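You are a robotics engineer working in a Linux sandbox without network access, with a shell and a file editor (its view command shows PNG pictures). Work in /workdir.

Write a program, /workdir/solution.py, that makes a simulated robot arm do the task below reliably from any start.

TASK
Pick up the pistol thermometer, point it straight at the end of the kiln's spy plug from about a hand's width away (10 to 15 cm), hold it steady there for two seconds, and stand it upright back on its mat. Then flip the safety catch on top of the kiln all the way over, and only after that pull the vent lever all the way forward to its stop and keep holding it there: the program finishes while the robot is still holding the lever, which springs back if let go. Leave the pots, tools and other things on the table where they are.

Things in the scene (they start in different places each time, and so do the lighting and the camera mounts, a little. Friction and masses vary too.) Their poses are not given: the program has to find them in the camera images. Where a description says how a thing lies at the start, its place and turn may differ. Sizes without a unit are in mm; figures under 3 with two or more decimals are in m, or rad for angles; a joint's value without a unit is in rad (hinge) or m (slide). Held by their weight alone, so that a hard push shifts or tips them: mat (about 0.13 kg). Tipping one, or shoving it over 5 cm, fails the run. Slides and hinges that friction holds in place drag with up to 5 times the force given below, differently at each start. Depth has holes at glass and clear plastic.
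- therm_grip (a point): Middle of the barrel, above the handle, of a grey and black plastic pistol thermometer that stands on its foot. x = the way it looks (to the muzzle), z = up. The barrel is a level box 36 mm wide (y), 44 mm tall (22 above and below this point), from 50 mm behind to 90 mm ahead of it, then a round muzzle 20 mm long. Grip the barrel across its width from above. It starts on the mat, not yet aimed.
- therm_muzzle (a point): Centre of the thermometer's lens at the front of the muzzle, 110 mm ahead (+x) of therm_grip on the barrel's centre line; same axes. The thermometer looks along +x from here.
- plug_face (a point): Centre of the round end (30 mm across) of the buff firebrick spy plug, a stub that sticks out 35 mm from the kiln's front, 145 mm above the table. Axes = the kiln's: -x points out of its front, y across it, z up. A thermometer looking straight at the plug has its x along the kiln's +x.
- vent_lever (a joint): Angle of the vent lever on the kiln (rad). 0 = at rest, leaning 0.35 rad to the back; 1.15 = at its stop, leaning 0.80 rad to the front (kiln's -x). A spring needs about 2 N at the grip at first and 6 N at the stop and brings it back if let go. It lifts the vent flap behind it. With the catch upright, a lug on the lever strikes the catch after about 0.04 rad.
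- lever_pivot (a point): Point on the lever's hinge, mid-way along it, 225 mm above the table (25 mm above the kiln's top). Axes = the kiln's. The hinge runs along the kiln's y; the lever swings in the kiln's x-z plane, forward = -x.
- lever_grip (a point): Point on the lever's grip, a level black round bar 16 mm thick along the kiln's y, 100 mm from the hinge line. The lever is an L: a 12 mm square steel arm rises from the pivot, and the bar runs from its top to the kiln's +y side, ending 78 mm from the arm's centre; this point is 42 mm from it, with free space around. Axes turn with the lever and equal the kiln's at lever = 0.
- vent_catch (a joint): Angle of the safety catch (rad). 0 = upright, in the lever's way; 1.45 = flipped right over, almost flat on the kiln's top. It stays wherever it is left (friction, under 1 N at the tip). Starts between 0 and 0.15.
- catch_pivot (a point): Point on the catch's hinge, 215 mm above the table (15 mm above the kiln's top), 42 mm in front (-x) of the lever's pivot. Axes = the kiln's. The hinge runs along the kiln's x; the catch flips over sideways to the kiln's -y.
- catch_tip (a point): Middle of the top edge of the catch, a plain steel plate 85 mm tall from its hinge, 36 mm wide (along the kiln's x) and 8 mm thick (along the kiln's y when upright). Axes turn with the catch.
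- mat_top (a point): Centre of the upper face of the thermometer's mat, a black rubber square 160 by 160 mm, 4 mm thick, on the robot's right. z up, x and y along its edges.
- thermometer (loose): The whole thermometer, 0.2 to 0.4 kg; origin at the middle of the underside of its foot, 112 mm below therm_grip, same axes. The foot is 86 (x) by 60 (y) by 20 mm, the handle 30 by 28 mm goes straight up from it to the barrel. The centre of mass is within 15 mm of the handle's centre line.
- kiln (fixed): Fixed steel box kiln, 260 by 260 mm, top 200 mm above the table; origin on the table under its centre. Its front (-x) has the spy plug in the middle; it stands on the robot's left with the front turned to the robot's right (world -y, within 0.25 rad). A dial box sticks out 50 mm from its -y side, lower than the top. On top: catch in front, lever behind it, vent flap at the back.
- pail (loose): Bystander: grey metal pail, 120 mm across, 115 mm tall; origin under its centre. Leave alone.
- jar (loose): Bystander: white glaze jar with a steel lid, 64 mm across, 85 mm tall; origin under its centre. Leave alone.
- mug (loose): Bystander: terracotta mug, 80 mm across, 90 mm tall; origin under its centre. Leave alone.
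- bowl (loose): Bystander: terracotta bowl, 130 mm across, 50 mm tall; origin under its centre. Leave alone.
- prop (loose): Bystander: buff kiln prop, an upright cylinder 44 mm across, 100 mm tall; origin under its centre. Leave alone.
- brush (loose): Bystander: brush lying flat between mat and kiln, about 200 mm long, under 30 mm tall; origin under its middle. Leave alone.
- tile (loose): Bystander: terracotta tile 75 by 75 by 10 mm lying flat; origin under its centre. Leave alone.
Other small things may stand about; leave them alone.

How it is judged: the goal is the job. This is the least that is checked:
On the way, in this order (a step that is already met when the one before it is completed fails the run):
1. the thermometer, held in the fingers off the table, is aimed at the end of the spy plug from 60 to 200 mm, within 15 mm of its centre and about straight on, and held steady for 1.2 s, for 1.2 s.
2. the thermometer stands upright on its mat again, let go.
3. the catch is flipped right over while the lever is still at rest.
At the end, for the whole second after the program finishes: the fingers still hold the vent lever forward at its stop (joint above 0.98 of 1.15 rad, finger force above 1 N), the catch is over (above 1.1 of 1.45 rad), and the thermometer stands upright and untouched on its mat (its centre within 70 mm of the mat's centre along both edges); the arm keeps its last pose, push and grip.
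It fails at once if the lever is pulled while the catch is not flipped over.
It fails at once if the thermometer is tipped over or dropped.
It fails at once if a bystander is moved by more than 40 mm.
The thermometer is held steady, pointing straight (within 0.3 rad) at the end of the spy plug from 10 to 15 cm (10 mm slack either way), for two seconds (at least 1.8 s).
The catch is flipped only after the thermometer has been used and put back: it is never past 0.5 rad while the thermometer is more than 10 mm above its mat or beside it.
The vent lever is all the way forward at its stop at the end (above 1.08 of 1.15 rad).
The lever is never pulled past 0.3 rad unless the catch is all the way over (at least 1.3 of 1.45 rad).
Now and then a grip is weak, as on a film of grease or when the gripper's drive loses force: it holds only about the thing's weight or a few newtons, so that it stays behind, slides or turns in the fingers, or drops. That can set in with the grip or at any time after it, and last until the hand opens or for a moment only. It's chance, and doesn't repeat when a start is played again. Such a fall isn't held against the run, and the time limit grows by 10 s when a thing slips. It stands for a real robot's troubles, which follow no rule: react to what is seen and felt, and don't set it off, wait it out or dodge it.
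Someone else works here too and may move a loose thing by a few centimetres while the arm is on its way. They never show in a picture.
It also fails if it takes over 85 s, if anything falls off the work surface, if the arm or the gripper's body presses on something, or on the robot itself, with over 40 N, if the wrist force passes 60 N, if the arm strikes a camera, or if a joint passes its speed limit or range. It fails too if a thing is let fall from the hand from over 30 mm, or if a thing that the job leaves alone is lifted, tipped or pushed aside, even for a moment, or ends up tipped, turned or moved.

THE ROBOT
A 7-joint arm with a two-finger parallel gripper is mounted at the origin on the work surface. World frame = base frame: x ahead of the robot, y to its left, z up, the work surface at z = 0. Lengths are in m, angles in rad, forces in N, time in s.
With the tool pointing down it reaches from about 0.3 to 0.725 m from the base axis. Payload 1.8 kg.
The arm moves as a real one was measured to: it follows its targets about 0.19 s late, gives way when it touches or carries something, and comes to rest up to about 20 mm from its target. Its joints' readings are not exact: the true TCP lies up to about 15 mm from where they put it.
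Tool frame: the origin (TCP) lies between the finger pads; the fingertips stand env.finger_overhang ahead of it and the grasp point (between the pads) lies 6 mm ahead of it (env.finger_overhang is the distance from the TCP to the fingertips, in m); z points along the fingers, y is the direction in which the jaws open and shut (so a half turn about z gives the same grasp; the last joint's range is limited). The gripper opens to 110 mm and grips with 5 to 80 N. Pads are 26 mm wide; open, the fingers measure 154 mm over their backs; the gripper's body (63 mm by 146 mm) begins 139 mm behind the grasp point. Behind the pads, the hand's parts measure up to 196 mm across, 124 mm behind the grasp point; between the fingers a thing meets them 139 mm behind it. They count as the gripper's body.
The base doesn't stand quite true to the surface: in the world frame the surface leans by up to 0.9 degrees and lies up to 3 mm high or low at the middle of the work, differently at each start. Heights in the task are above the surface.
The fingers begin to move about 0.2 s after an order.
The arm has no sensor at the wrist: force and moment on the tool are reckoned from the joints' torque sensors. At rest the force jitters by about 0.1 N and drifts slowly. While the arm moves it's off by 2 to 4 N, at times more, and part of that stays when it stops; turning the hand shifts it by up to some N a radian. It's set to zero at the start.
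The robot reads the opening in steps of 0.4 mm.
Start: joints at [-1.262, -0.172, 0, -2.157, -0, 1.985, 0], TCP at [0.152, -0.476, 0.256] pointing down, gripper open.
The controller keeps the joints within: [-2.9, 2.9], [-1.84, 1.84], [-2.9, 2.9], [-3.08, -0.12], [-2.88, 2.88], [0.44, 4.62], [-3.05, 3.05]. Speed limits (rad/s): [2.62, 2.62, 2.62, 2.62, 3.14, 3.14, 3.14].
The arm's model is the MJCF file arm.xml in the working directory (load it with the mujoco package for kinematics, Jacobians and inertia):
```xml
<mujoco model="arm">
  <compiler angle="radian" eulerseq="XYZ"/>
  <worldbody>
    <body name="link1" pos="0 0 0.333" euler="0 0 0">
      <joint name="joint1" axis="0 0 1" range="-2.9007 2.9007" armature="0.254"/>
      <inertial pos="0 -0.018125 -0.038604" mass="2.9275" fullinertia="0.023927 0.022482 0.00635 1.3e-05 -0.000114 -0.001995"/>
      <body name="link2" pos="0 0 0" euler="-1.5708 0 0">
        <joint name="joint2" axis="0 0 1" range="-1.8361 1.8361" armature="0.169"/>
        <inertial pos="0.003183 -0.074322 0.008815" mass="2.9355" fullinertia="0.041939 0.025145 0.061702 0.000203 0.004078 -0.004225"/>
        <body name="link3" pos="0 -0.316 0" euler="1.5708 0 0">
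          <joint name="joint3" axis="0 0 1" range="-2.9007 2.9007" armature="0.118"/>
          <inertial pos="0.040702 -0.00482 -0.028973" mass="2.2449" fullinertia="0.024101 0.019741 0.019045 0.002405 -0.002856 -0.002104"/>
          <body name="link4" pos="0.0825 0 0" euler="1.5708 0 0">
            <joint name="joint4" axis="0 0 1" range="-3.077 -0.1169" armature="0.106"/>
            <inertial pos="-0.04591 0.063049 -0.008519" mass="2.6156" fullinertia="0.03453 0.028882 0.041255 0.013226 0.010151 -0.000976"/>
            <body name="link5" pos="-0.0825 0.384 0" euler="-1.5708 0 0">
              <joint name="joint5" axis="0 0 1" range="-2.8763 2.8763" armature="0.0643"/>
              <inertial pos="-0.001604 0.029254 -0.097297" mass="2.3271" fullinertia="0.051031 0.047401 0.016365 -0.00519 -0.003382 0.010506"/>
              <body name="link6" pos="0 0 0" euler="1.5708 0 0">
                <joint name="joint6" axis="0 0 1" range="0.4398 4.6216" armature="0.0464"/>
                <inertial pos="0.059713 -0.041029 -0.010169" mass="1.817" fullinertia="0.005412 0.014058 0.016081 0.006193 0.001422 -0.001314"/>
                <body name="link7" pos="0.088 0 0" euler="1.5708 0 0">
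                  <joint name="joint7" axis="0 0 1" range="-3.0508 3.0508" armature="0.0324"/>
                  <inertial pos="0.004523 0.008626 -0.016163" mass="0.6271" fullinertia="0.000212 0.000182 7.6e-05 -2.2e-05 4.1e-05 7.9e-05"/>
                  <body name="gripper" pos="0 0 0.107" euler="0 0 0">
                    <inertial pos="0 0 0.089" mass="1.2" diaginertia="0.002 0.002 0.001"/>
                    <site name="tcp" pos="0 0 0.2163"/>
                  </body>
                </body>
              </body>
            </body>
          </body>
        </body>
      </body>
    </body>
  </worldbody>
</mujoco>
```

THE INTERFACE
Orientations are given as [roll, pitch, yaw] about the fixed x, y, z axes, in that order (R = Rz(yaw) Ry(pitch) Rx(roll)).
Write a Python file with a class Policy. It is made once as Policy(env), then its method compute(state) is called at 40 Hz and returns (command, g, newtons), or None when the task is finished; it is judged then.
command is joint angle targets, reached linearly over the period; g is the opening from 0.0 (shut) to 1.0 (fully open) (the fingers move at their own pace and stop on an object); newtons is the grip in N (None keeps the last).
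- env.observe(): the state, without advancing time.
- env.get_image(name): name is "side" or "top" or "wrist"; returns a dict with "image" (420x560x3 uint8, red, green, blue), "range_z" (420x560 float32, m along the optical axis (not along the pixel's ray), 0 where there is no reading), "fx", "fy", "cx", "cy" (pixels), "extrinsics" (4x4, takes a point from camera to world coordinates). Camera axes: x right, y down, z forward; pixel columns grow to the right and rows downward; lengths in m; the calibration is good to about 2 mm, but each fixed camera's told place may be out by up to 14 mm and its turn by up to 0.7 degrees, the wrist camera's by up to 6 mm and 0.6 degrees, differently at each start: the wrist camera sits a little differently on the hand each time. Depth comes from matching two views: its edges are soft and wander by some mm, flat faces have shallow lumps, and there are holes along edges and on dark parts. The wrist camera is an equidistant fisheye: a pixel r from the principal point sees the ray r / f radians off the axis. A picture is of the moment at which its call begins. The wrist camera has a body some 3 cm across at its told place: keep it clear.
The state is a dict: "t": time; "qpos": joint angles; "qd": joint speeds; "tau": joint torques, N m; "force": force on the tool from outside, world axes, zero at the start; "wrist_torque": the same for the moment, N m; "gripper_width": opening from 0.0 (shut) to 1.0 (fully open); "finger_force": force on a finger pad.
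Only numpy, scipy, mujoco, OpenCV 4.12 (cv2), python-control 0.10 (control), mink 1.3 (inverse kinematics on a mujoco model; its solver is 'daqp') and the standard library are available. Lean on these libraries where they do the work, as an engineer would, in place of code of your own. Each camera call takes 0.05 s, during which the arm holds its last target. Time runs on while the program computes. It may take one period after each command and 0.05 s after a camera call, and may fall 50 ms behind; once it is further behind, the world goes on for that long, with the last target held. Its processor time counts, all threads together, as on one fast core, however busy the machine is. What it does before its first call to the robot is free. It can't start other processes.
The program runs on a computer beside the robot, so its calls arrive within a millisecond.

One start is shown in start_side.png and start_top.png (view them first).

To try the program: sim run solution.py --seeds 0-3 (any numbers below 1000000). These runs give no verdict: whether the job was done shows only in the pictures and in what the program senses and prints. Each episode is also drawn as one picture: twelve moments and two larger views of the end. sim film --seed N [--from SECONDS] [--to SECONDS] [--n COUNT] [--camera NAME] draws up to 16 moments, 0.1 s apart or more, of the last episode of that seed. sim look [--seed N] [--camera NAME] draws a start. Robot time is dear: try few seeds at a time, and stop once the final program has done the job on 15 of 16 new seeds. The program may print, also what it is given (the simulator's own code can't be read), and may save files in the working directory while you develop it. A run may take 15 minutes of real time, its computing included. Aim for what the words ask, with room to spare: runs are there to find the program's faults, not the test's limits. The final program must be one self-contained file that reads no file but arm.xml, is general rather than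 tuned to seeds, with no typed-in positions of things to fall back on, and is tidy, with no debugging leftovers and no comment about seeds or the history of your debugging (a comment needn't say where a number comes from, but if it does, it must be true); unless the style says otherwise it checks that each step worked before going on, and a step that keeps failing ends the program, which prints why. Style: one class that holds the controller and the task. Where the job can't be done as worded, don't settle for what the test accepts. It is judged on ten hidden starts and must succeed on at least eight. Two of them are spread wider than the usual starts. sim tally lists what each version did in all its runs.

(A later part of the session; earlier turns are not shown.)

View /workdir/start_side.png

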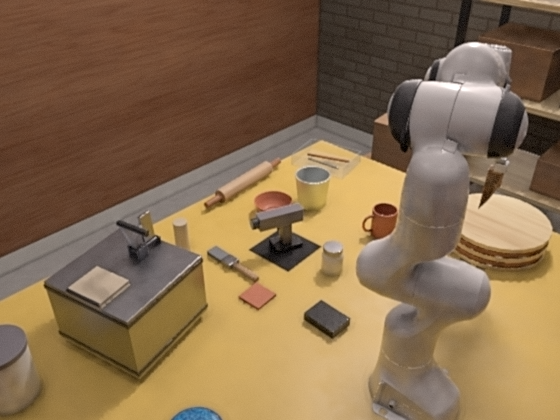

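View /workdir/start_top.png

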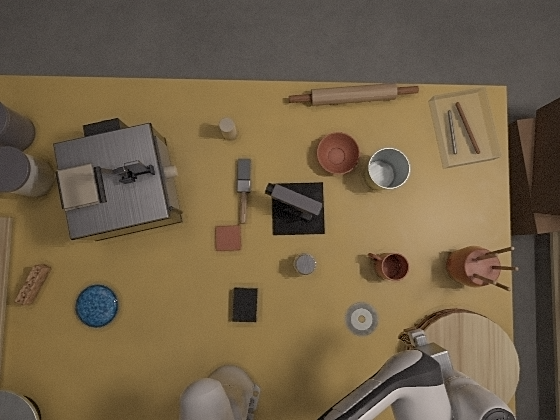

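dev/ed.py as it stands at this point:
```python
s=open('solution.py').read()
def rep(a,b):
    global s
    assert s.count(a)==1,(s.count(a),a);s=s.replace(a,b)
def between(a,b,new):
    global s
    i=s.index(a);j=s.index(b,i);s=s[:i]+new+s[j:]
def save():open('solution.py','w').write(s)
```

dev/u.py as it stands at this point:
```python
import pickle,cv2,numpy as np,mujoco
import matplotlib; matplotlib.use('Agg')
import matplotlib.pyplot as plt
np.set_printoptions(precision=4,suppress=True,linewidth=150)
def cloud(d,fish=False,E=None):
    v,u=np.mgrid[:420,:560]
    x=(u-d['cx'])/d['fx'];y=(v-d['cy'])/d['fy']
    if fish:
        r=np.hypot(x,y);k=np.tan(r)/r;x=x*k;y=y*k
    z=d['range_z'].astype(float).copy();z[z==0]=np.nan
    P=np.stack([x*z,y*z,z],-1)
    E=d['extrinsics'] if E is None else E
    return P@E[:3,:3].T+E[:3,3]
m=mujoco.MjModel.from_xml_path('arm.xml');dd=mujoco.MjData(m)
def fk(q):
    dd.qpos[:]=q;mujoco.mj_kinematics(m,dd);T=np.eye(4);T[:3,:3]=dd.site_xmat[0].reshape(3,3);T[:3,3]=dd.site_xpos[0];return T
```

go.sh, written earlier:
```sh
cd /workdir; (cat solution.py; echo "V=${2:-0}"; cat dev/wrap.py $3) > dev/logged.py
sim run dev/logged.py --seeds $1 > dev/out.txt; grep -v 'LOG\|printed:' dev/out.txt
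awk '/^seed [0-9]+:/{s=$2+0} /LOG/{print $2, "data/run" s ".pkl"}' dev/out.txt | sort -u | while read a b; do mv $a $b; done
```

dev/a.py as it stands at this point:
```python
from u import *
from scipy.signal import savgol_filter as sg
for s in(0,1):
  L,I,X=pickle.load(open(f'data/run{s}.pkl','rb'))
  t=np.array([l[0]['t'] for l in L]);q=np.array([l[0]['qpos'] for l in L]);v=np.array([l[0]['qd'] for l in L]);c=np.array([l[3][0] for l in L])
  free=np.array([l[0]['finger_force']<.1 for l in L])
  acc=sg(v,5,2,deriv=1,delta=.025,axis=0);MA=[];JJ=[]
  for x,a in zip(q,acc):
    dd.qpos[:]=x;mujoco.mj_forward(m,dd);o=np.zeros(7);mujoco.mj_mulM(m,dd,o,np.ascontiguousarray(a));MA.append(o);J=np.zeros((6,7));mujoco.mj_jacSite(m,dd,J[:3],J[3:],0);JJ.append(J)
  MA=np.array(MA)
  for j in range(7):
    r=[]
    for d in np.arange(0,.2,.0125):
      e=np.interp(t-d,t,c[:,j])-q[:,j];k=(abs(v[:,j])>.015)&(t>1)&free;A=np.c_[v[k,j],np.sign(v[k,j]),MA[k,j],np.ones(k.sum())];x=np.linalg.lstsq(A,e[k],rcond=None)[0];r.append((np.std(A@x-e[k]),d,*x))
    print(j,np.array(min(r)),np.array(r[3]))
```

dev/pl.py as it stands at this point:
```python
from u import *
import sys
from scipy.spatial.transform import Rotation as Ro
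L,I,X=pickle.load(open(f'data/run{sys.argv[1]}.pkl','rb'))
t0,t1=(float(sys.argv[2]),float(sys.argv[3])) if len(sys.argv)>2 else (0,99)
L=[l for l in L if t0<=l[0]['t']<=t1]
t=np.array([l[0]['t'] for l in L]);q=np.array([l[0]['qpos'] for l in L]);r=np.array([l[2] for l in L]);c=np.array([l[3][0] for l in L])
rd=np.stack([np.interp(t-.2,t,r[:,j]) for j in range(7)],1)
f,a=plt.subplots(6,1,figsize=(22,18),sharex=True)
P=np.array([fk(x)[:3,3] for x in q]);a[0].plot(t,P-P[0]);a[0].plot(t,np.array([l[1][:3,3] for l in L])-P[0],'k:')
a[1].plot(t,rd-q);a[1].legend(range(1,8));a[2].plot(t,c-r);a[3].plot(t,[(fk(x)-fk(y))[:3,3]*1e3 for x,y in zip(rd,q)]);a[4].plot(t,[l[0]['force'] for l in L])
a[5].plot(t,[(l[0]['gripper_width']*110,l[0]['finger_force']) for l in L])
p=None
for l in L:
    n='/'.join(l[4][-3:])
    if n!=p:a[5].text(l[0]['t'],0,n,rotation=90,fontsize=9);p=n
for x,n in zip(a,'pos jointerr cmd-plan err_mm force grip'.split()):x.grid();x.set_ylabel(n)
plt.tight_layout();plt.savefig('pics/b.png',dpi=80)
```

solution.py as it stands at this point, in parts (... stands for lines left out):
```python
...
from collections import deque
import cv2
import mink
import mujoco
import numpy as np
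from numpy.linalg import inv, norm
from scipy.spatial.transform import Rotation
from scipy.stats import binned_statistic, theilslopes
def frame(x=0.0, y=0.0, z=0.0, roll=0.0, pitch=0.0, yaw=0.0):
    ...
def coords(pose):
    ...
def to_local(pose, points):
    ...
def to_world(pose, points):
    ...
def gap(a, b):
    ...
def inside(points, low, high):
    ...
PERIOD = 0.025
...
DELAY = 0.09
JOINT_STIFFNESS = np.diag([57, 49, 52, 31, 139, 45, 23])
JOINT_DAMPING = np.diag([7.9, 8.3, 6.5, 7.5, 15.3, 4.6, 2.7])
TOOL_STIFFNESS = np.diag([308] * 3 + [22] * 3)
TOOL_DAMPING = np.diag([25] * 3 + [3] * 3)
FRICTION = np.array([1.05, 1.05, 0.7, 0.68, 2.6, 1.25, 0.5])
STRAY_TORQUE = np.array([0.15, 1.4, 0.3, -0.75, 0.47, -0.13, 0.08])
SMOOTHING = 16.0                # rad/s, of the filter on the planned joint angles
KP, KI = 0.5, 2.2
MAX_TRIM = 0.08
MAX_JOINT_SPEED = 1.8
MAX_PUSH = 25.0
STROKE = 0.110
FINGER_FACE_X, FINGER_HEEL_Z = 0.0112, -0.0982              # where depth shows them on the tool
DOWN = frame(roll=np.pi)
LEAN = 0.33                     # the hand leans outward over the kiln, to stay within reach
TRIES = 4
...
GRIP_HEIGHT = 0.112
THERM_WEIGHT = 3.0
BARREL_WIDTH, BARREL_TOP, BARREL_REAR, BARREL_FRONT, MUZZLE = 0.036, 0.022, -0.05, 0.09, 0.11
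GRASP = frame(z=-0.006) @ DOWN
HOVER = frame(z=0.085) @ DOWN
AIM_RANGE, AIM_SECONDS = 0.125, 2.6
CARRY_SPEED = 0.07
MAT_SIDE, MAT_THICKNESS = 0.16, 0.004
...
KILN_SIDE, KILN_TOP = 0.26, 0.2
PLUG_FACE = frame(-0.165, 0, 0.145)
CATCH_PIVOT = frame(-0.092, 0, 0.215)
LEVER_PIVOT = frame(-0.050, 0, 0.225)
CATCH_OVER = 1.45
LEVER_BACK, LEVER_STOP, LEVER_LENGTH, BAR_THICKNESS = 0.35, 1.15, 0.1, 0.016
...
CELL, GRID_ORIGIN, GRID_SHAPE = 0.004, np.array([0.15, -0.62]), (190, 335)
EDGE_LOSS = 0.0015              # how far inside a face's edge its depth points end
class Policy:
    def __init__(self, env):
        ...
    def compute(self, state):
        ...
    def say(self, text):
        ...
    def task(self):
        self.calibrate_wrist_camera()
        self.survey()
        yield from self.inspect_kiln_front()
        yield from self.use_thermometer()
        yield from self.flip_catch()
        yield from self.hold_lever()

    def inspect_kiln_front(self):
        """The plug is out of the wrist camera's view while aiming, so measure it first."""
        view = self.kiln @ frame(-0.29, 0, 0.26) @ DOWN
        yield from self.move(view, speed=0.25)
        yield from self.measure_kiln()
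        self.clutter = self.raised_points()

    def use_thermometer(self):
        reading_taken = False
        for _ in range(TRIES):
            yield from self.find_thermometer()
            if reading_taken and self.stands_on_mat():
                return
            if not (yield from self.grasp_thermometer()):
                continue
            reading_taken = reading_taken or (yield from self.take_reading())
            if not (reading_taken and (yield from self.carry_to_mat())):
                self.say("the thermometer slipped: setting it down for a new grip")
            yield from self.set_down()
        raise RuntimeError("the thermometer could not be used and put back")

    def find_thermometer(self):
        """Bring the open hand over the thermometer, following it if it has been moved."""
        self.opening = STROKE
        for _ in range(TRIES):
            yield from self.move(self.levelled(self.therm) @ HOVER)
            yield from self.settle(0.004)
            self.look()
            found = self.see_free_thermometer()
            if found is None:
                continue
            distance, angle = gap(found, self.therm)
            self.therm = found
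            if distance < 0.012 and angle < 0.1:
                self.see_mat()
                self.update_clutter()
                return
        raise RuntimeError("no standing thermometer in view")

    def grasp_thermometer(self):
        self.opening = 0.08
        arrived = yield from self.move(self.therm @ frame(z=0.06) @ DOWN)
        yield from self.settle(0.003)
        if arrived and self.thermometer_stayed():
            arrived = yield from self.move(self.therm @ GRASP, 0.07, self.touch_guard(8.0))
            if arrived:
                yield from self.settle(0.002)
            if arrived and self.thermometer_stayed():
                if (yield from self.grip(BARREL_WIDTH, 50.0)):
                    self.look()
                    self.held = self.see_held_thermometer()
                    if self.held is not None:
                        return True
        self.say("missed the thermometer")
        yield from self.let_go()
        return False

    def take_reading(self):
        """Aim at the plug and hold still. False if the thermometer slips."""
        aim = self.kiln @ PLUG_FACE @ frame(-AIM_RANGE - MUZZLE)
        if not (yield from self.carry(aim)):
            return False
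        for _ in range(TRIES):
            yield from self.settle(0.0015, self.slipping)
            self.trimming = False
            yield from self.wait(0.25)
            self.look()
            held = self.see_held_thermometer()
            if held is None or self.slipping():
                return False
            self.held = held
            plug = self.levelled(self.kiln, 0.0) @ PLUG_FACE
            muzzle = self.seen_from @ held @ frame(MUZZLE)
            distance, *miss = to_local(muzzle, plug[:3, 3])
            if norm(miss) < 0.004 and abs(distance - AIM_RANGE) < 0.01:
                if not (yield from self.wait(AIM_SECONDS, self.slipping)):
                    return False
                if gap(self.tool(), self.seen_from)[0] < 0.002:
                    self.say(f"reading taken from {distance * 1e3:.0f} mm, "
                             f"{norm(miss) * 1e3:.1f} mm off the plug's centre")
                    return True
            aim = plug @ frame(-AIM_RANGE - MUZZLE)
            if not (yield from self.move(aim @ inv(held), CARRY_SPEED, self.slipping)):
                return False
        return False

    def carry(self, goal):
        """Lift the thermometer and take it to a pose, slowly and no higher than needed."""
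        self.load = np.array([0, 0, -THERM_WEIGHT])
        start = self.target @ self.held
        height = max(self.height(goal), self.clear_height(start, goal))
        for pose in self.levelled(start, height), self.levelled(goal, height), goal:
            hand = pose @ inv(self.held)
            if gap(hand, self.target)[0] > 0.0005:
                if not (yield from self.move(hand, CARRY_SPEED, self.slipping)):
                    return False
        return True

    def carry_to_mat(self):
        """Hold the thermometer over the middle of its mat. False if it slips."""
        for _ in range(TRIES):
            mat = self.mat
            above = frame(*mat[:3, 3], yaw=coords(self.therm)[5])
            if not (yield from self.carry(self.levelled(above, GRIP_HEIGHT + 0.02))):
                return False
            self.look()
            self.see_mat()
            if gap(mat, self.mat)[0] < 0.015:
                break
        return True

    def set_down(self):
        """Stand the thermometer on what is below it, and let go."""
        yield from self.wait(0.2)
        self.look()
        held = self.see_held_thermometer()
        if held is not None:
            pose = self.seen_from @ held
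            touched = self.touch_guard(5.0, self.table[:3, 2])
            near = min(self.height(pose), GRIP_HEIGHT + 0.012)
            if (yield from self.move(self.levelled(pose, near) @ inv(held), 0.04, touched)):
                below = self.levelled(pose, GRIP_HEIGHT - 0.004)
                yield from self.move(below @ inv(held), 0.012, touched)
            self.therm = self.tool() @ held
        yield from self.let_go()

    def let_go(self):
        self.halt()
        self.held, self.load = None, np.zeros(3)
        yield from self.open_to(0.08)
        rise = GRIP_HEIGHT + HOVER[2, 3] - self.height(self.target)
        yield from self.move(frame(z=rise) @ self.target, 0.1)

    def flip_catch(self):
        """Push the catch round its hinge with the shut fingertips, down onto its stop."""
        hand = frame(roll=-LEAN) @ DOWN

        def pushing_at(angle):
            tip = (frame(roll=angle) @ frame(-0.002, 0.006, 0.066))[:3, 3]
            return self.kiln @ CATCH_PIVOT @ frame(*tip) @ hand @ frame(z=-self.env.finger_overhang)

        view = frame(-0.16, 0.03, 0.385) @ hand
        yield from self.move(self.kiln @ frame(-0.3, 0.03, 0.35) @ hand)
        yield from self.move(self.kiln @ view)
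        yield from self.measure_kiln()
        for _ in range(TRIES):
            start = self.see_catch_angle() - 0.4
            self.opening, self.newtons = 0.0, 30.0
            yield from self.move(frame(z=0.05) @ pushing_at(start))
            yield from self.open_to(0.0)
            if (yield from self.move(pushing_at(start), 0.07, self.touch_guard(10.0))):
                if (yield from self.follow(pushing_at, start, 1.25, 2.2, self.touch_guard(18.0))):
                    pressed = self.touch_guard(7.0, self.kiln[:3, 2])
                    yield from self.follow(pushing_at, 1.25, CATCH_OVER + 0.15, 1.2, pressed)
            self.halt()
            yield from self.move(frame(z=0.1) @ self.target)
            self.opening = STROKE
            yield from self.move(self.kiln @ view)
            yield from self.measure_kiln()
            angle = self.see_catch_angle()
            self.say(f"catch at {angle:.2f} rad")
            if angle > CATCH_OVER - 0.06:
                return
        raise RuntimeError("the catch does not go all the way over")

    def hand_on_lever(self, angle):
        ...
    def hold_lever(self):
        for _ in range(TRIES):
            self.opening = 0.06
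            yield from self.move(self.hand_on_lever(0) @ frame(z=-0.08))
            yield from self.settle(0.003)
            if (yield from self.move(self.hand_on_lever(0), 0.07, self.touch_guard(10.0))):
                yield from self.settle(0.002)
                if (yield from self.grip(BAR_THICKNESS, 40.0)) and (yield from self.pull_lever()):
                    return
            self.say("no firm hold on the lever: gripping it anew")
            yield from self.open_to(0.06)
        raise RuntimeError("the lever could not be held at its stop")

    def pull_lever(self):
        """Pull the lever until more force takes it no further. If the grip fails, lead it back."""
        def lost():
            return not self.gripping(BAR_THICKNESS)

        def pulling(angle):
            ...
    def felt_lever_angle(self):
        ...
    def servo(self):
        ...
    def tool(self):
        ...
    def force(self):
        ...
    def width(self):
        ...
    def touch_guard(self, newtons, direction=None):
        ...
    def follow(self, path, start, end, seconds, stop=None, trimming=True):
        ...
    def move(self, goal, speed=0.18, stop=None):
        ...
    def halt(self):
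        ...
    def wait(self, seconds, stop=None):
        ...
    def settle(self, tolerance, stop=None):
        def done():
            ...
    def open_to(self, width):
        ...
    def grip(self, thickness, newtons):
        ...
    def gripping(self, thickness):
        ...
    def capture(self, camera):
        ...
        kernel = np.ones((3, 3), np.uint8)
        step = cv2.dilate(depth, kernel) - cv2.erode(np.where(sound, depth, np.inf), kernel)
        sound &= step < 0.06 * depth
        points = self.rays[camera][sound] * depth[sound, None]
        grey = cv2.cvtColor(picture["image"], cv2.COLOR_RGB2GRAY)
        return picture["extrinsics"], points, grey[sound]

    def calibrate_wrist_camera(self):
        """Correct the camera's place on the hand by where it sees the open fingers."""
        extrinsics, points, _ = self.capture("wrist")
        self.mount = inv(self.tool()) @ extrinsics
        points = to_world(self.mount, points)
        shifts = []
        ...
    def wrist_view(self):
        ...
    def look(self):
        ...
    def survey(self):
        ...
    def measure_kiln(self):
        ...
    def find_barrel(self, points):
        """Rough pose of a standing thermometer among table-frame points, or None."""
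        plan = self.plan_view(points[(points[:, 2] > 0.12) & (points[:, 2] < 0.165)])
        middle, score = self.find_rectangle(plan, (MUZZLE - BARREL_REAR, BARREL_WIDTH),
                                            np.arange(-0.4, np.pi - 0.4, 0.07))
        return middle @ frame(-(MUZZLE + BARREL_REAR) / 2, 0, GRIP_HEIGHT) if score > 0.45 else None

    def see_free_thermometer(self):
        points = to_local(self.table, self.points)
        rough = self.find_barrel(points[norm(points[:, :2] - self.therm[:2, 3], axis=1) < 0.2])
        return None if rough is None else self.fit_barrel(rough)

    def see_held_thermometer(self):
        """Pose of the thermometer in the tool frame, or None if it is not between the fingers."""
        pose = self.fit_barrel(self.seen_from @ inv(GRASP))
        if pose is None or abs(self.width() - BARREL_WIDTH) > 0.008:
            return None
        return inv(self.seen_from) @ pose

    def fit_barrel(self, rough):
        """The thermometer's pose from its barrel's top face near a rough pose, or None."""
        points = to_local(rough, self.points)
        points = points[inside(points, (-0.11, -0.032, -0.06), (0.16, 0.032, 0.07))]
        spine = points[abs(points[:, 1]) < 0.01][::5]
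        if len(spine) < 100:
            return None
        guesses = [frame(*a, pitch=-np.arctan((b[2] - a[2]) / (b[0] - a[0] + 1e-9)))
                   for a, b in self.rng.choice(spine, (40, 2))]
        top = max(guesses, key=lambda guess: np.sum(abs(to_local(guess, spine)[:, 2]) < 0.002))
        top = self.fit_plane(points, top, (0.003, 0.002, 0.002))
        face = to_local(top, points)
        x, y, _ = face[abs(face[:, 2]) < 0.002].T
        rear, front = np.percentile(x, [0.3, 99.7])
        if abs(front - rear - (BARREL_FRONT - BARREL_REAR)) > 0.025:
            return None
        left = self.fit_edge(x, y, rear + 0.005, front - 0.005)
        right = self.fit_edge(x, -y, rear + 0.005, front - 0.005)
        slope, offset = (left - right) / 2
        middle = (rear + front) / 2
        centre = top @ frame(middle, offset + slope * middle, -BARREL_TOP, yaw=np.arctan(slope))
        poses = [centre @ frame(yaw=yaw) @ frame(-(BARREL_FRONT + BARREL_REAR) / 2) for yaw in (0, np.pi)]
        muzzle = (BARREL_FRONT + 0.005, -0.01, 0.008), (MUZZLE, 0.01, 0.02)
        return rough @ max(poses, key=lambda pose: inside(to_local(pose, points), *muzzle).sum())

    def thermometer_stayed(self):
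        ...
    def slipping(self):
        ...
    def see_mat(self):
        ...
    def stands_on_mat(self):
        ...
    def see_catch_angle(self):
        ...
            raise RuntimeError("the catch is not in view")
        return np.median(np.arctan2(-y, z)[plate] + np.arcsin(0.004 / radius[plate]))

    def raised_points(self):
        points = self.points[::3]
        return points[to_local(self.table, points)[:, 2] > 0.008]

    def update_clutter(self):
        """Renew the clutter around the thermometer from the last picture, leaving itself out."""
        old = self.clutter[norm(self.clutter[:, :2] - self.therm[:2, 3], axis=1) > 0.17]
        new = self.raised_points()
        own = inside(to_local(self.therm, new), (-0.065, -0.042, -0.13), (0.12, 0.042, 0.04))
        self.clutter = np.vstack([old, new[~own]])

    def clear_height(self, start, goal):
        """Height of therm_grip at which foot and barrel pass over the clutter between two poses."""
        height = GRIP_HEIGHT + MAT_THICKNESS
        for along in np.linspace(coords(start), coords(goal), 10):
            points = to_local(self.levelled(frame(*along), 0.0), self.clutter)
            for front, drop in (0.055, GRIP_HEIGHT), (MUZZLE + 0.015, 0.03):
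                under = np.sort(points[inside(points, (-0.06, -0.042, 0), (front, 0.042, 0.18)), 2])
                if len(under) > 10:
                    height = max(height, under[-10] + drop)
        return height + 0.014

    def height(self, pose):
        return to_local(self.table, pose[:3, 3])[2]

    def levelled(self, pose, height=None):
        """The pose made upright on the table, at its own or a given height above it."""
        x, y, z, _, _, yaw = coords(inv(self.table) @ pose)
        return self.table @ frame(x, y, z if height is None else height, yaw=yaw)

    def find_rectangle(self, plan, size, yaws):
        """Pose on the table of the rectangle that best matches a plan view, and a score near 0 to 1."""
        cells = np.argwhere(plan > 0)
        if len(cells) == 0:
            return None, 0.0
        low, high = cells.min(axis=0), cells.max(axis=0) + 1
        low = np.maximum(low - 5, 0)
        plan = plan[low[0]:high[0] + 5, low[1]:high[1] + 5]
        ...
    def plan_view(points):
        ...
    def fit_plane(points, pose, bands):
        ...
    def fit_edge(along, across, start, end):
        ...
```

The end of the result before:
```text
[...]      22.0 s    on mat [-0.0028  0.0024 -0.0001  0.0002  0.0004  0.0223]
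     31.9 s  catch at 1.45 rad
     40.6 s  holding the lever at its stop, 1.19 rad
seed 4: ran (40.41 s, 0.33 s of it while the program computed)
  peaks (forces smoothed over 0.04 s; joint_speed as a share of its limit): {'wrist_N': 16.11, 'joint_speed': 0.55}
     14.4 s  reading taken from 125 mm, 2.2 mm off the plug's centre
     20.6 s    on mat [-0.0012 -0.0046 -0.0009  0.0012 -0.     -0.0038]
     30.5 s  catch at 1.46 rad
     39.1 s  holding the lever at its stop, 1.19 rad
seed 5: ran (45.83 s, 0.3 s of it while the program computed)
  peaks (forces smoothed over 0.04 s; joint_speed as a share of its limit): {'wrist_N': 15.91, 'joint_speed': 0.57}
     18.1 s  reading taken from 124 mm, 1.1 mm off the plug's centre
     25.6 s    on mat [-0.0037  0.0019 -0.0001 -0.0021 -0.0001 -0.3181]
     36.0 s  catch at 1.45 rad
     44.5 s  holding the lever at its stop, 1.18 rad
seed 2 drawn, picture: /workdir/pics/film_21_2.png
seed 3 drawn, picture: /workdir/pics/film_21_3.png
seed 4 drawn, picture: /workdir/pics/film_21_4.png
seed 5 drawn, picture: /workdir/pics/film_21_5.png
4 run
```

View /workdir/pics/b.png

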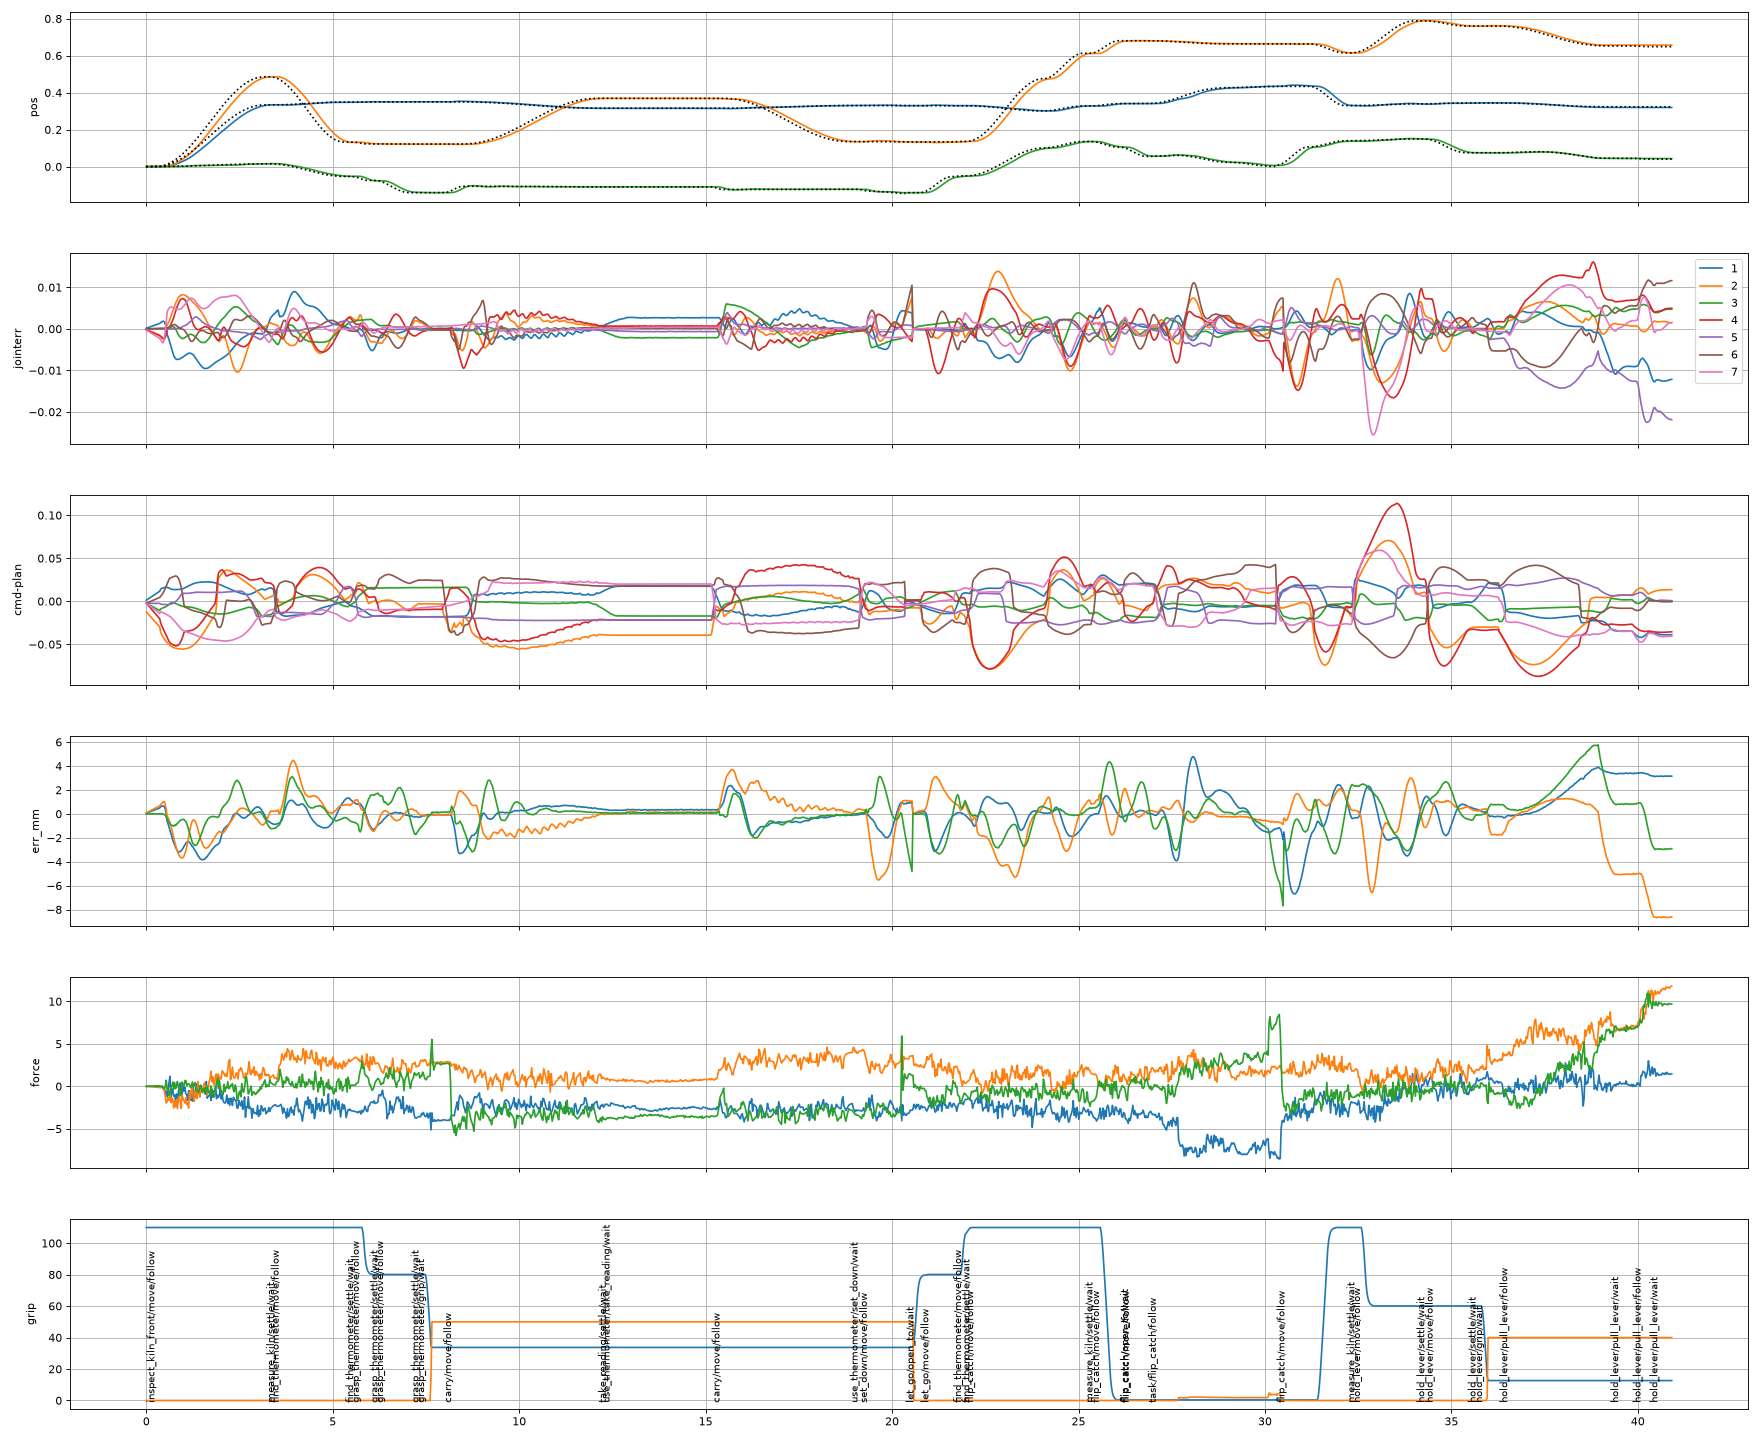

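```bash
cd /workdir; cat > dev/e3.py <<'E'
from ed import *
rep('''        height = GRIP_HEIGHT + MAT_THICKNESS
''','''        height = PLUG_FACE[2, 3]
''')
rep('''under[-10] + drop)
        return height + 0.014''','''under[-10] + drop + 0.014)
        return height''')
rep('height = max(self.height(goal), self.clear_height(start, goal))','height = self.clear_height(start, goal)')
save()
E
python dev/e3.py; bash dev/go.sh 6-13 | grep -v drawn
cat > dev/reg.py <<'E'
from u import *
import sys;sys.path.insert(0,'.')
import solution as S
from scipy.spatial import cKDTree
ss=sys.argv[1:];f,a=plt.subplots(3,4,figsize=(22,16))
for s,ax in zip(ss,a.ravel()):
    L,I,X=pickle.load(open(f'data/run{s}.pkl','rb'));C=[]
    for key in('inspect_kiln_front','take_reading'):
        st,n,names,d=[i for i in I if key in i[2]][-1]
        T=d['extrinsics']@np.linalg.inv(X['mount']);P=cloud(d,1).reshape(-1,3)+T[:3,:3]@X['shift'];P=P[np.isfinite(P[:,0])]
        tb=S.Policy.fit_plane(P[::11][np.linalg.norm(P[::11,:2]-T[:2,3],axis=1)<.35],np.eye(4),(.035,.012,.005,.002,.002));h=S.to_local(tb,P)[:,2]
        C.append((P[(h>.007)&(h<.032)],h[(h>.007)&(h<.032)]))
    for (P,h),c in zip(C,'rb'):
        Q=S.to_local(T,P)*1e3;ax.plot(Q[:,1],Q[:,0],c+'.',ms=.7,alpha=.5)
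    Q=S.to_local(T,C[0][0]);k=(abs(Q[:,1])<.08)&(abs(Q[:,0]-.06)<.1)
    ax.set_xlim(-140,140);ax.set_ylim(-50,190);ax.set_aspect(1);ax.grid();ax.set_title(f'{s} h={np.percentile(C[0][1][k],98) if k.any() else 0:.3f}')
plt.tight_layout();plt.savefig('pics/b.png',dpi=90)
E
python dev/reg.py 2 3 4 5 6 7 8 9 10 11 12 13
```

View /workdir/pics/b.png

```text
seed 6: ran (38.53 s, 0.26 s of it while the program computed)
  peaks (forces smoothed over 0.04 s; joint_speed as a share of its limit): {'wrist_N': 15.66, 'joint_speed': 0.57}
     13.7 s  reading taken from 127 mm, 0.3 mm off the plug's centre
     19.0 s    on mat [-0.0022  0.0017 -0.0001  0.0007  0.0002  0.3248]
     28.6 s  catch at 1.45 rad
     37.2 s  holding the lever at its stop, 1.19 rad
seed 7: ran (41.8 s, 0.2 s of it while the program computed)
  peaks (forces smoothed over 0.04 s; joint_speed as a share of its limit): {'wrist_N': 17.05, 'joint_speed': 0.55}
     15.4 s  reading taken from 126 mm, 2.0 mm off the plug's centre
     21.9 s    on mat [-0.002  -0.0017  0.0001 -0.0011 -0.0008  1.3493]
     31.9 s  catch at 1.45 rad
     40.5 s  holding the lever at its stop, 1.17 rad
seed 8: ran (46.07 s, 0.29 s of it while the program computed)
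  peaks (forces smoothed over 0.04 s; joint_speed as a share of its limit): {'wrist_N': 15.45, 'joint_speed': 0.58}
     17.4 s  reading taken from 124 mm, 1.3 mm off the plug's centre
     25.2 s    on mat [-0.0037  0.0024 -0.0001 -0.0004  0.0003 -0.2299]
     35.7 s  catch at 1.46 rad
     44.8 s  holding the lever at its stop, 1.19 rad
seed 9: ran (43.44 s, 0.32 s of it while the program computed)
  peaks (forces smoothed over 0.04 s; joint_speed as a share of its limit): {'wrist_N': 15.06, 'joint_speed': 0.58}
     16.0 s  reading taken from 126 mm, 0.8 mm off the plug's centre
     22.3 s    on mat [-0.0021 -0.0012  0.0002 -0.0019  0.      1.1701]
     32.3 s  catch at 1.46 rad
     42.1 s  holding the lever at its stop, 1.19 rad
seed 10: ran (39.34 s, 0.29 s of it while the program computed)
  peaks (forces smoothed over 0.04 s; joint_speed as a share of its limit): {'wrist_N': 15.29, 'joint_speed': 0.56}
     13.7 s  reading taken from 127 mm, 0.2 mm off the plug's centre
     19.7 s    on mat [-0.0032 -0.0008 -0.0005  0.0008  0.0003  1.3986]
     29.5 s  catch at 1.45 rad
     38.0 s  holding the lever at its stop, 1.19 rad
seed 11: ran (36.68 s, 0.23 s of it while the program computed)
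  peaks (forces smoothed over 0.04 s; joint_speed as a share of its limit): {'wrist_N': 15.17, 'joint_speed': 0.51}
     13.1 s  reading taken from 126 mm, 0.7 mm off the plug's centre
     17.3 s    on mat [-0.0028  0.0003  0.0001 -0.0026  0.0006  0.0055]
     26.8 s  catch at 1.45 rad
     35.4 s  holding the lever at its stop, 1.19 rad
seed 12: ran (46.57 s, 0.32 s of it while the program computed)
  peaks (forces smoothed over 0.04 s; joint_speed as a share of its limit): {'wrist_N': 15.51, 'joint_speed': 0.58}
     17.8 s  reading taken from 126 mm, 0.7 mm off the plug's centre
     26.1 s    on mat [-0.0038 -0.0039 -0.0006  0.0025 -0.0004  1.9919]
     36.7 s  catch at 1.45 rad
     45.3 s  holding the lever at its stop, 1.19 rad
seed 13: ran (40.5 s, 0.3 s of it while the program computed)
  peaks (forces smoothed over 0.04 s; joint_speed as a share of its limit): {'wrist_N': 15.09, 'joint_speed': 0.57}
     14.7 s  reading taken from 127 mm, 0.8 mm off the plug's centre
     20.6 s    on mat [-0.0005  0.0015 -0.      0.0009  0.0002  0.3078]
     30.6 s  catch at 1.46 rad
     39.2 s  holding the lever at its stop, 1.19 rad
8 run
```

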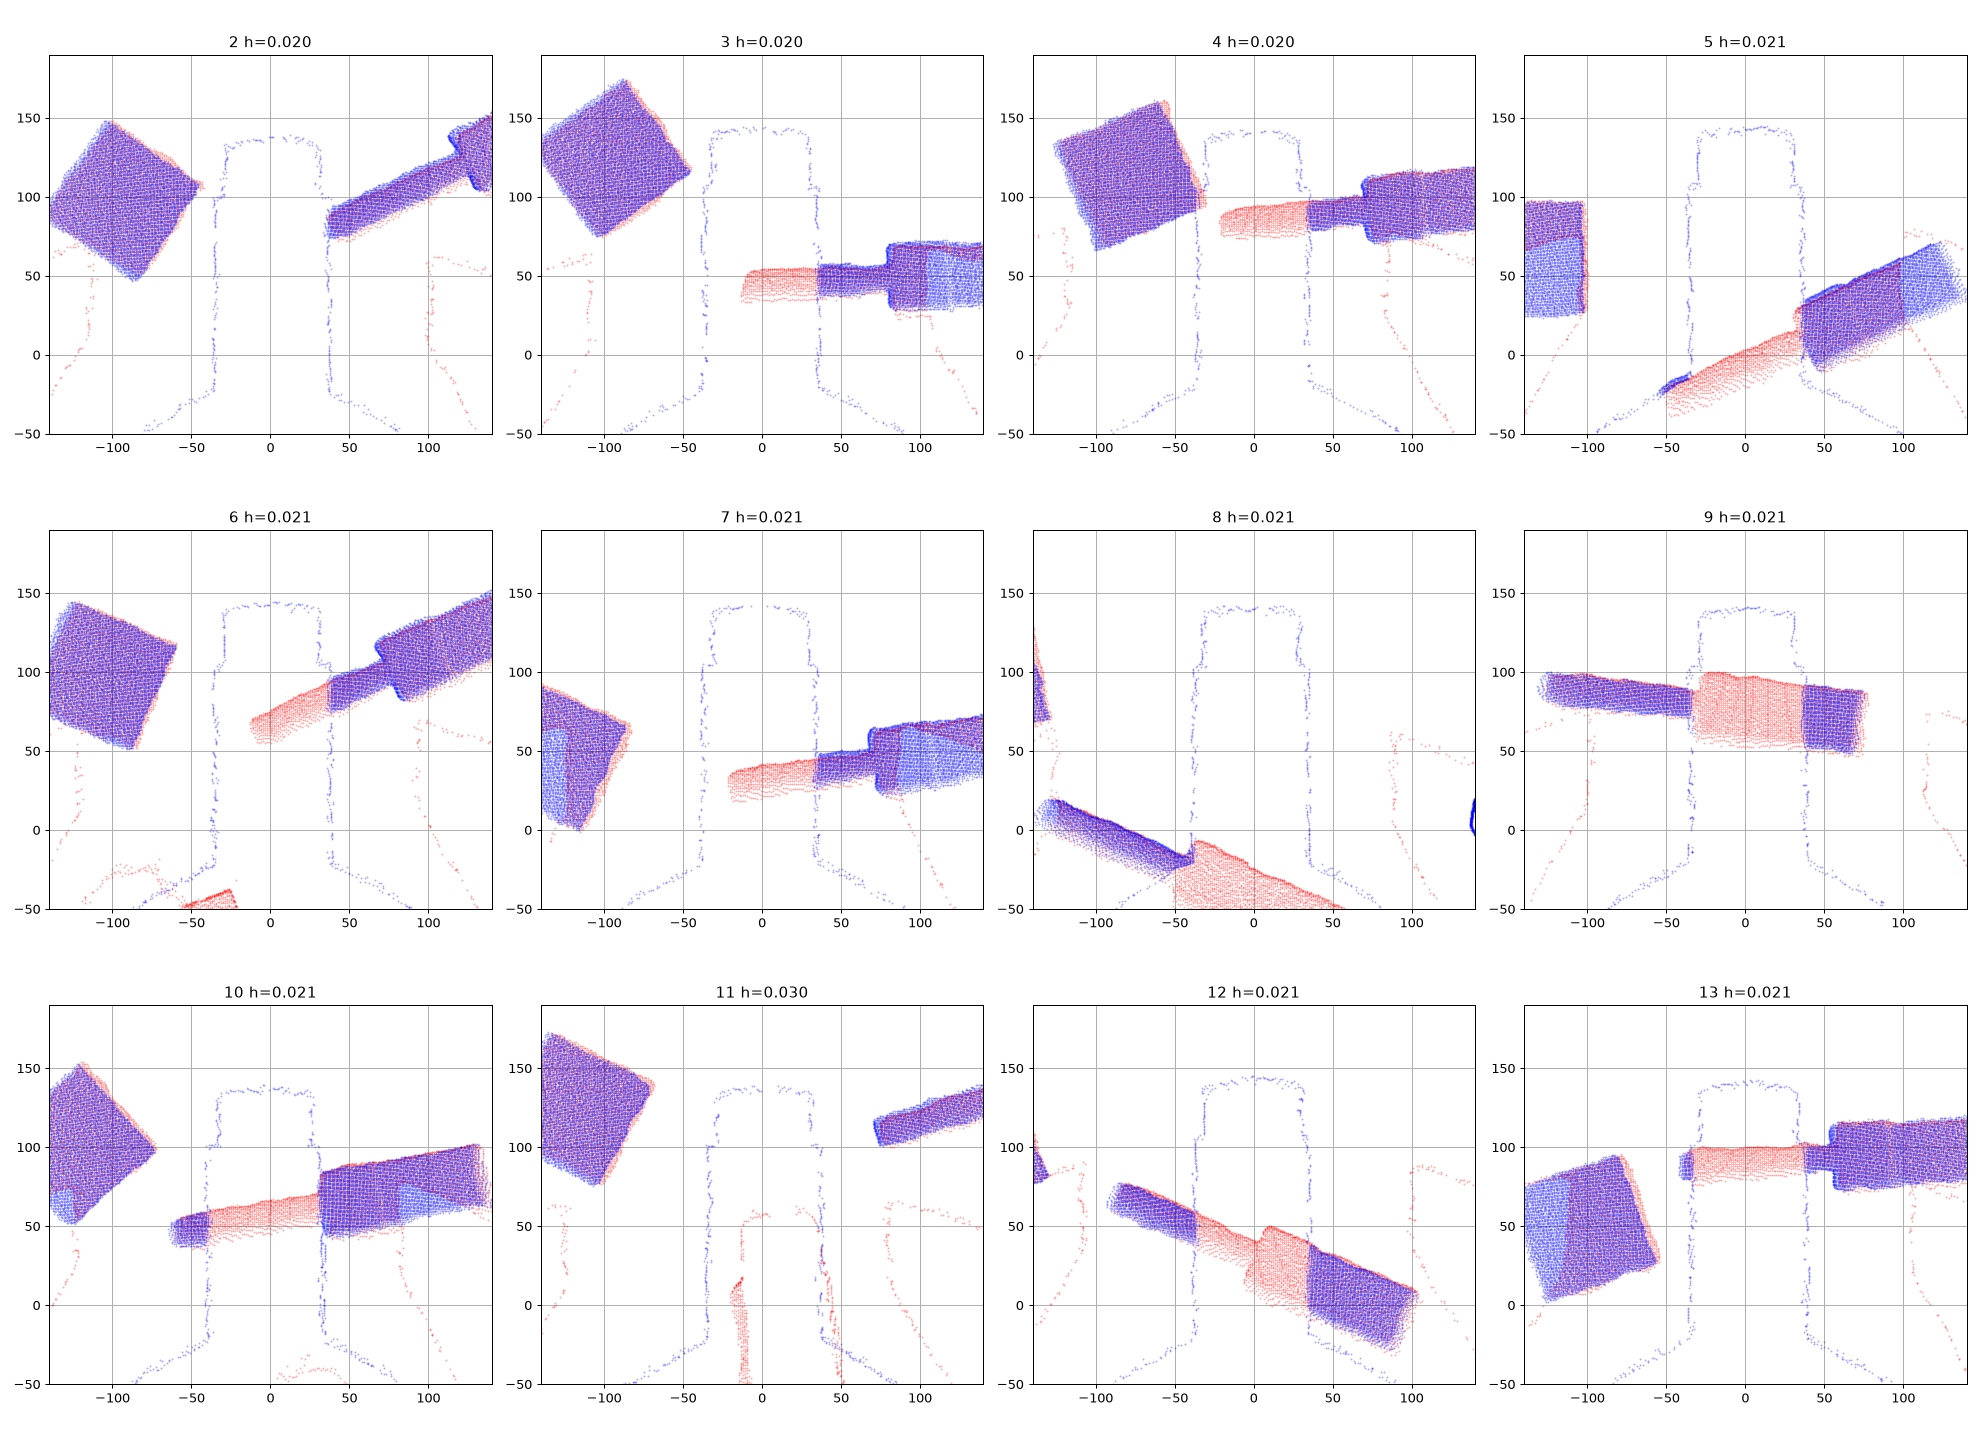

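```bash
cd /workdir; cat > dev/e4.py <<'E'
from ed import *
between('    def use_thermometer','    def find_thermometer','''    def use_thermometer(self):
        reading_taken = False
        yield from self.find_thermometer()
        for attempt in range(TRIES + 1):
            if self.held is not None or (yield from self.grasp_thermometer()):
                reading_taken = reading_taken or (yield from self.take_reading())
                if reading_taken and (yield from self.carry_to_mat()):
                    yield from self.set_down()
                elif (yield from self.regrip(0.056 + 0.012 * attempt)):
                    continue
            yield from self.let_go()
            yield from self.find_thermometer()
            if reading_taken and self.stands_on_mat():
                self.say("thermometer back on its mat")
                return
            self.say("picking the thermometer up again")
        raise RuntimeError("the thermometer could not be used and put back")

''')
between('    def grasp_thermometer','    def carry(','''    def grasp_thermometer(self):
        self.opening = 0.08
        yield from self.move(self.therm @ frame(z=0.06) @ DOWN)
        yield from self.settle(0.003)
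        return self.thermometer_stayed() and (yield from self.close_on_barrel())

    def close_on_barrel(self):
        if not (yield from self.move(self.therm @ GRASP, 0.07, self.touch_guard(8.0))):
            return False
        yield from self.settle(0.002)
        return (self.thermometer_stayed() and (yield from self.grip(BARREL_WIDTH, 50.0))
                and self.see_held_thermometer())

    def regrip(self, opening):
        """After a slip, rest the thermometer and grip it anew, the fingers staying around it."""
        self.say("the thermometer is not steady in the hand: gripping it anew")
        yield from self.wait(0.2)
        if not self.see_held_thermometer():
            return False
        spot = self.free_spot()
        if gap(spot, self.levelled(self.therm, self.height(spot)))[0] > 0.001:
            yield from self.carry(spot)
        yield from self.set_down()
        yield from self.release(opening)
        yield from self.wait(0.3)
        self.look()
        pose = self.fit_barrel(self.therm)
        if pose is None:
            return False
        self.therm = pose
        return (yield from self.close_on_barrel())

    def take_reading(self):
        """Aim at the plug and hold still. False if the thermometer does not stay steady."""
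        stance = self.choose_stance()
        if not (yield from self.carry(self.plug() @ stance)):
            return False
        for _ in range(TRIES):
            yield from self.settle(0.0015, self.slipping)
            self.trimming = False
            if not ((yield from self.wait(0.25, self.slipping)) and self.see_held_thermometer()):
                return False
            if self.aim_error()[1] < 0.004:
                before = self.therm
                if not ((yield from self.wait(AIM_SECONDS, self.slipping))
                        and self.see_held_thermometer()):
                    return False
                distance, miss = self.aim_error()
                if miss > 0.007 or not 0.1 < distance < 0.15 or gap(before, self.therm)[0] > 0.003:
                    return False
                self.say(f"reading taken from {distance * 1e3:.0f} mm, "
                         f"{miss * 1e3:.1f} mm off the plug's centre")
                return True
            hand = self.plug() @ stance @ inv(self.held)
            if not (yield from self.move(hand, CARRY_SPEED, self.slipping)):
                return False
        return False

    def plug(self):
        return self.levelled(self.kiln, 0.0) @ PLUG_FACE

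    def aim_error(self):
        """The plug's distance ahead of the muzzle, and from the thermometer's line of sight."""
        distance, *miss = to_local(self.therm @ frame(MUZZLE), self.plug()[:3, 3])
        return distance, norm(miss)

    def choose_stance(self):
        """The aiming pose in the plug's frame: dead ahead unless something stands there."""
        for yaw in 0, 0.08, -0.08, 0.16, -0.16:
            for distance in AIM_RANGE, AIM_RANGE - 0.014, AIM_RANGE + 0.014:
                stance = frame(yaw=yaw) @ frame(-distance - MUZZLE)
                pose = self.plug() @ stance
                if self.resting_height(pose) < self.height(pose) - 0.006:
                    return stance
        raise RuntimeError("there is no room in front of the spy plug")

''')
rep('''        height = self.clear_height(start, goal)
''','''        way = [frame(*c) for c in np.linspace(coords(start), coords(goal), 10)]
        height = max(PLUG_FACE[2, 3], max(map(self.resting_height, way)) + 0.014)
''')
between('    def set_down','    def flip_catch','''    def set_down(self):
        """Lower the thermometer, upright, until it is felt to rest on what is below it."""
        yield from self.wait(0.2)
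        if self.see_held_thermometer():
            touched = self.touch_guard(5.0, self.table[:3, 2])
            near = self.levelled(self.therm, min(self.height(self.therm), GRIP_HEIGHT + 0.012))
            if (yield from self.move(near @ inv(self.held), 0.04, touched)):
                below = self.levelled(self.therm, GRIP_HEIGHT - 0.004)
                yield from self.move(below @ inv(self.held), 0.012, touched)
            self.therm = self.tool() @ self.held

    def release(self, opening):
        self.halt()
        self.held, self.load = None, np.zeros(3)
        yield from self.open_to(opening)

    def let_go(self):
        yield from self.release(0.08)
        rise = GRIP_HEIGHT + HOVER[2, 3] - self.height(self.target)
        yield from self.move(frame(z=rise) @ self.target, 0.1)

''')
between('    def see_free_thermometer','    def fit_barrel','''    def see_free_thermometer(self):
        points = to_local(self.table, self.points)
        rough = self.find_barrel(points[norm(points[:, :2] - self.therm[:2, 3], axis=1) < 0.2])
        pose = None if rough is None else self.fit_barrel(rough)
        return self.fit_barrel(self.therm) if pose is None else pose

    def see_held_thermometer(self):
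        """Measure the thermometer's pose in the hand. False if it is not between the fingers."""
        self.look()
        expected = self.seen_from @ inv(GRASP)
        pose = self.fit_barrel(expected)
        self.therm = expected if pose is None else pose
        self.held = inv(self.seen_from) @ self.therm
        return pose is not None and abs(self.width() - BARREL_WIDTH) < 0.008

''')
between('    def update_clutter','    def height(','''    def update_clutter(self):
        """Renew the clutter around the thermometer from the last picture, leaving itself out."""
        away = norm(self.clutter[:, :2] - self.therm[:2, 3], axis=1)
        low = to_local(self.table, self.clutter)[:, 2] < 0.022
        old = self.clutter[away > np.where(low, 0.07, 0.18)]
        new = self.raised_points()
        own = inside(to_local(self.therm, new), (-0.08, -0.042, -0.13), (0.12, 0.042, 0.04))
        self.clutter = np.vstack([old, new[~own]])

    def resting_height(self, pose):
        """Height of therm_grip at which foot or barrel would touch what is under or just by them."""
        points = to_local(self.levelled(pose, 0.0), self.clutter)
        height = GRIP_HEIGHT
        for front, drop in (0.055, GRIP_HEIGHT), (MUZZLE + 0.015, 0.03):
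            under = np.sort(points[inside(points, (-0.058, -0.042, 0), (front, 0.042, 0.18)), 2])
            if len(under) > 10:
                height = max(height, under[-10] + drop)
        return height

    def free_spot(self):
        """A pose just above the first bare place on the thermometer's way back to its mat."""
        here = coords(self.therm)
        for place in np.linspace(here[:3], self.mat[:3, 3], 15):
            spot = self.levelled(frame(*place, yaw=here[5]), GRIP_HEIGHT + 0.02)
            if self.resting_height(spot) <= GRIP_HEIGHT:
                break
        return spot

''')
save()
E
python dev/e4.py; cat > dev/marg.py <<'E'
from u import *
import sys;sys.path.insert(0,'.')
import solution as S
class E:
    finger_overhang=.025
    def observe(s):return s.st
    def get_image(s,n):return s.d
class P(S.Policy):
    def find_rectangle(s,p,z,y):
        r=S.Policy.find_rectangle(s,p,z,y);print(f'{z[1]}:{r[1]:.2f}',end=' ');return r
for s in sys.argv[1:]:
    L,I,X=pickle.load(open(f'data/run{s}.pkl','rb'));e=E();e.st=L[0][0];p=P(e);print('\n',s,end=' ');first=1
    for st,n,names,d in I:
        e.st=p.state=st;e.d=d
        if 'calibrate_wrist_camera' in names:p.calibrate_wrist_camera()
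        elif 'survey' in names:p.survey();t0=p.therm
        elif 'inspect_kiln_front' in names:p.look();p.clutter=p.raised_points();p.kiln=X['kiln']
        elif 'find_thermometer' in names and first:
            p.look();p.therm=p.see_free_thermometer();p.see_mat();p.update_clutter();first=0
            Q=S.to_local(p.mat,p.points);fl=abs(Q[:,2])<.008;k=abs(Q[:,:2]).max(1);md=np.median(p.brightness[fl])
            print('mat',(np.percentile(p.brightness[fl&(k<.07)],[50,95])/md).round(2),'shadow',(np.percentile(p.brightness[fl&(k>.09)&(k<.13)],3)/md).round(2),'moved %.3f'%S.gap(t0,p.therm)[0],'rest %.3f %.3f'%(p.resting_height(p.therm),p.resting_height(p.plug()@S.frame(-.235))),end=' ')
    ff=[l[0]['finger_force'] for l in L if 'take_reading' in l[4] or 'carry' in l[4]];fl=[l[0]['finger_force'] for l in L if 'pull_lever' in l[4]]
    o=[]
    for a,b in zip(L,L[1:]+[L[0]]):
        if a[4][-2:]==['pull_lever','wait'] and b[4]!=a[4]:p.state=a[0];o.append(p.felt_lever_angle())
    print('ff',round(min(ff)),round(min(fl)),np.round(o,3),end='')
E
python dev/marg.py 2 3 4 5 6 7 8 9 10 11 12 13; echo; sim tally
```

```text

 2 0.26:0.92 0.036:0.91 0.036:0.96 0.16:0.95 mat [0.29 0.34] shadow 0.75 moved 0.011 rest 0.112 0.112 ff 50 40 [1.187 1.196]
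 3 0.26:0.91 0.036:0.92 0.036:0.93 0.16:0.95 mat [0.31 0.37] shadow 0.74 moved 0.006 rest 0.112 0.138 ff 50 40 [1.185 1.192]
 4 0.26:0.91 0.036:0.90 0.036:0.94 0.16:0.37 
version 1, dev/grab.py: 2 runs, on seeds 0-1; peak wrist force 0 N, highest fall 0 mm, largest shift of a thing to be left alone 0 mm
version 2, dev/grab.py: 10 runs, on seeds 2-11; peak wrist force 0 N, highest fall 0 mm, largest shift of a thing to be left alone 0 mm
version 3, dev/survey.py: 3 runs, on seeds 0-2; peak wrist force 2 N, highest fall 0 mm, largest shift of a thing to be left alone 0 mm
version 4, dev/logged.py: 2 runs, on seeds 0-1; peak wrist force 19 N, highest fall 2 mm, largest shift of a thing to be left alone 0 mm
version 5, dev/logged.py: 4 runs, on seeds 2-5; peak wrist force 16 N, highest fall 0 mm, largest shift of a thing to be left alone 0 mm
version 6, dev/logged.py: 8 runs, on seeds 6-13; peak wrist force 17 N, highest fall 0 mm, largest shift of a thing to be left alone 0 mm
The program as it stands hasn't run.
Traceback (most recent call last):
  File "/workdir/dev/marg.py", line 19, in <module>
    p.look();p.therm=p.see_free_thermometer();p.see_mat();p.update_clutter();first=0
                                              ~~~~~~~~~^^
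  File "/workdir/solution.py", line 691, in see_mat
    raise RuntimeError("no mat is seen under the thermometer")
RuntimeError: no mat is seen under the thermometer
```

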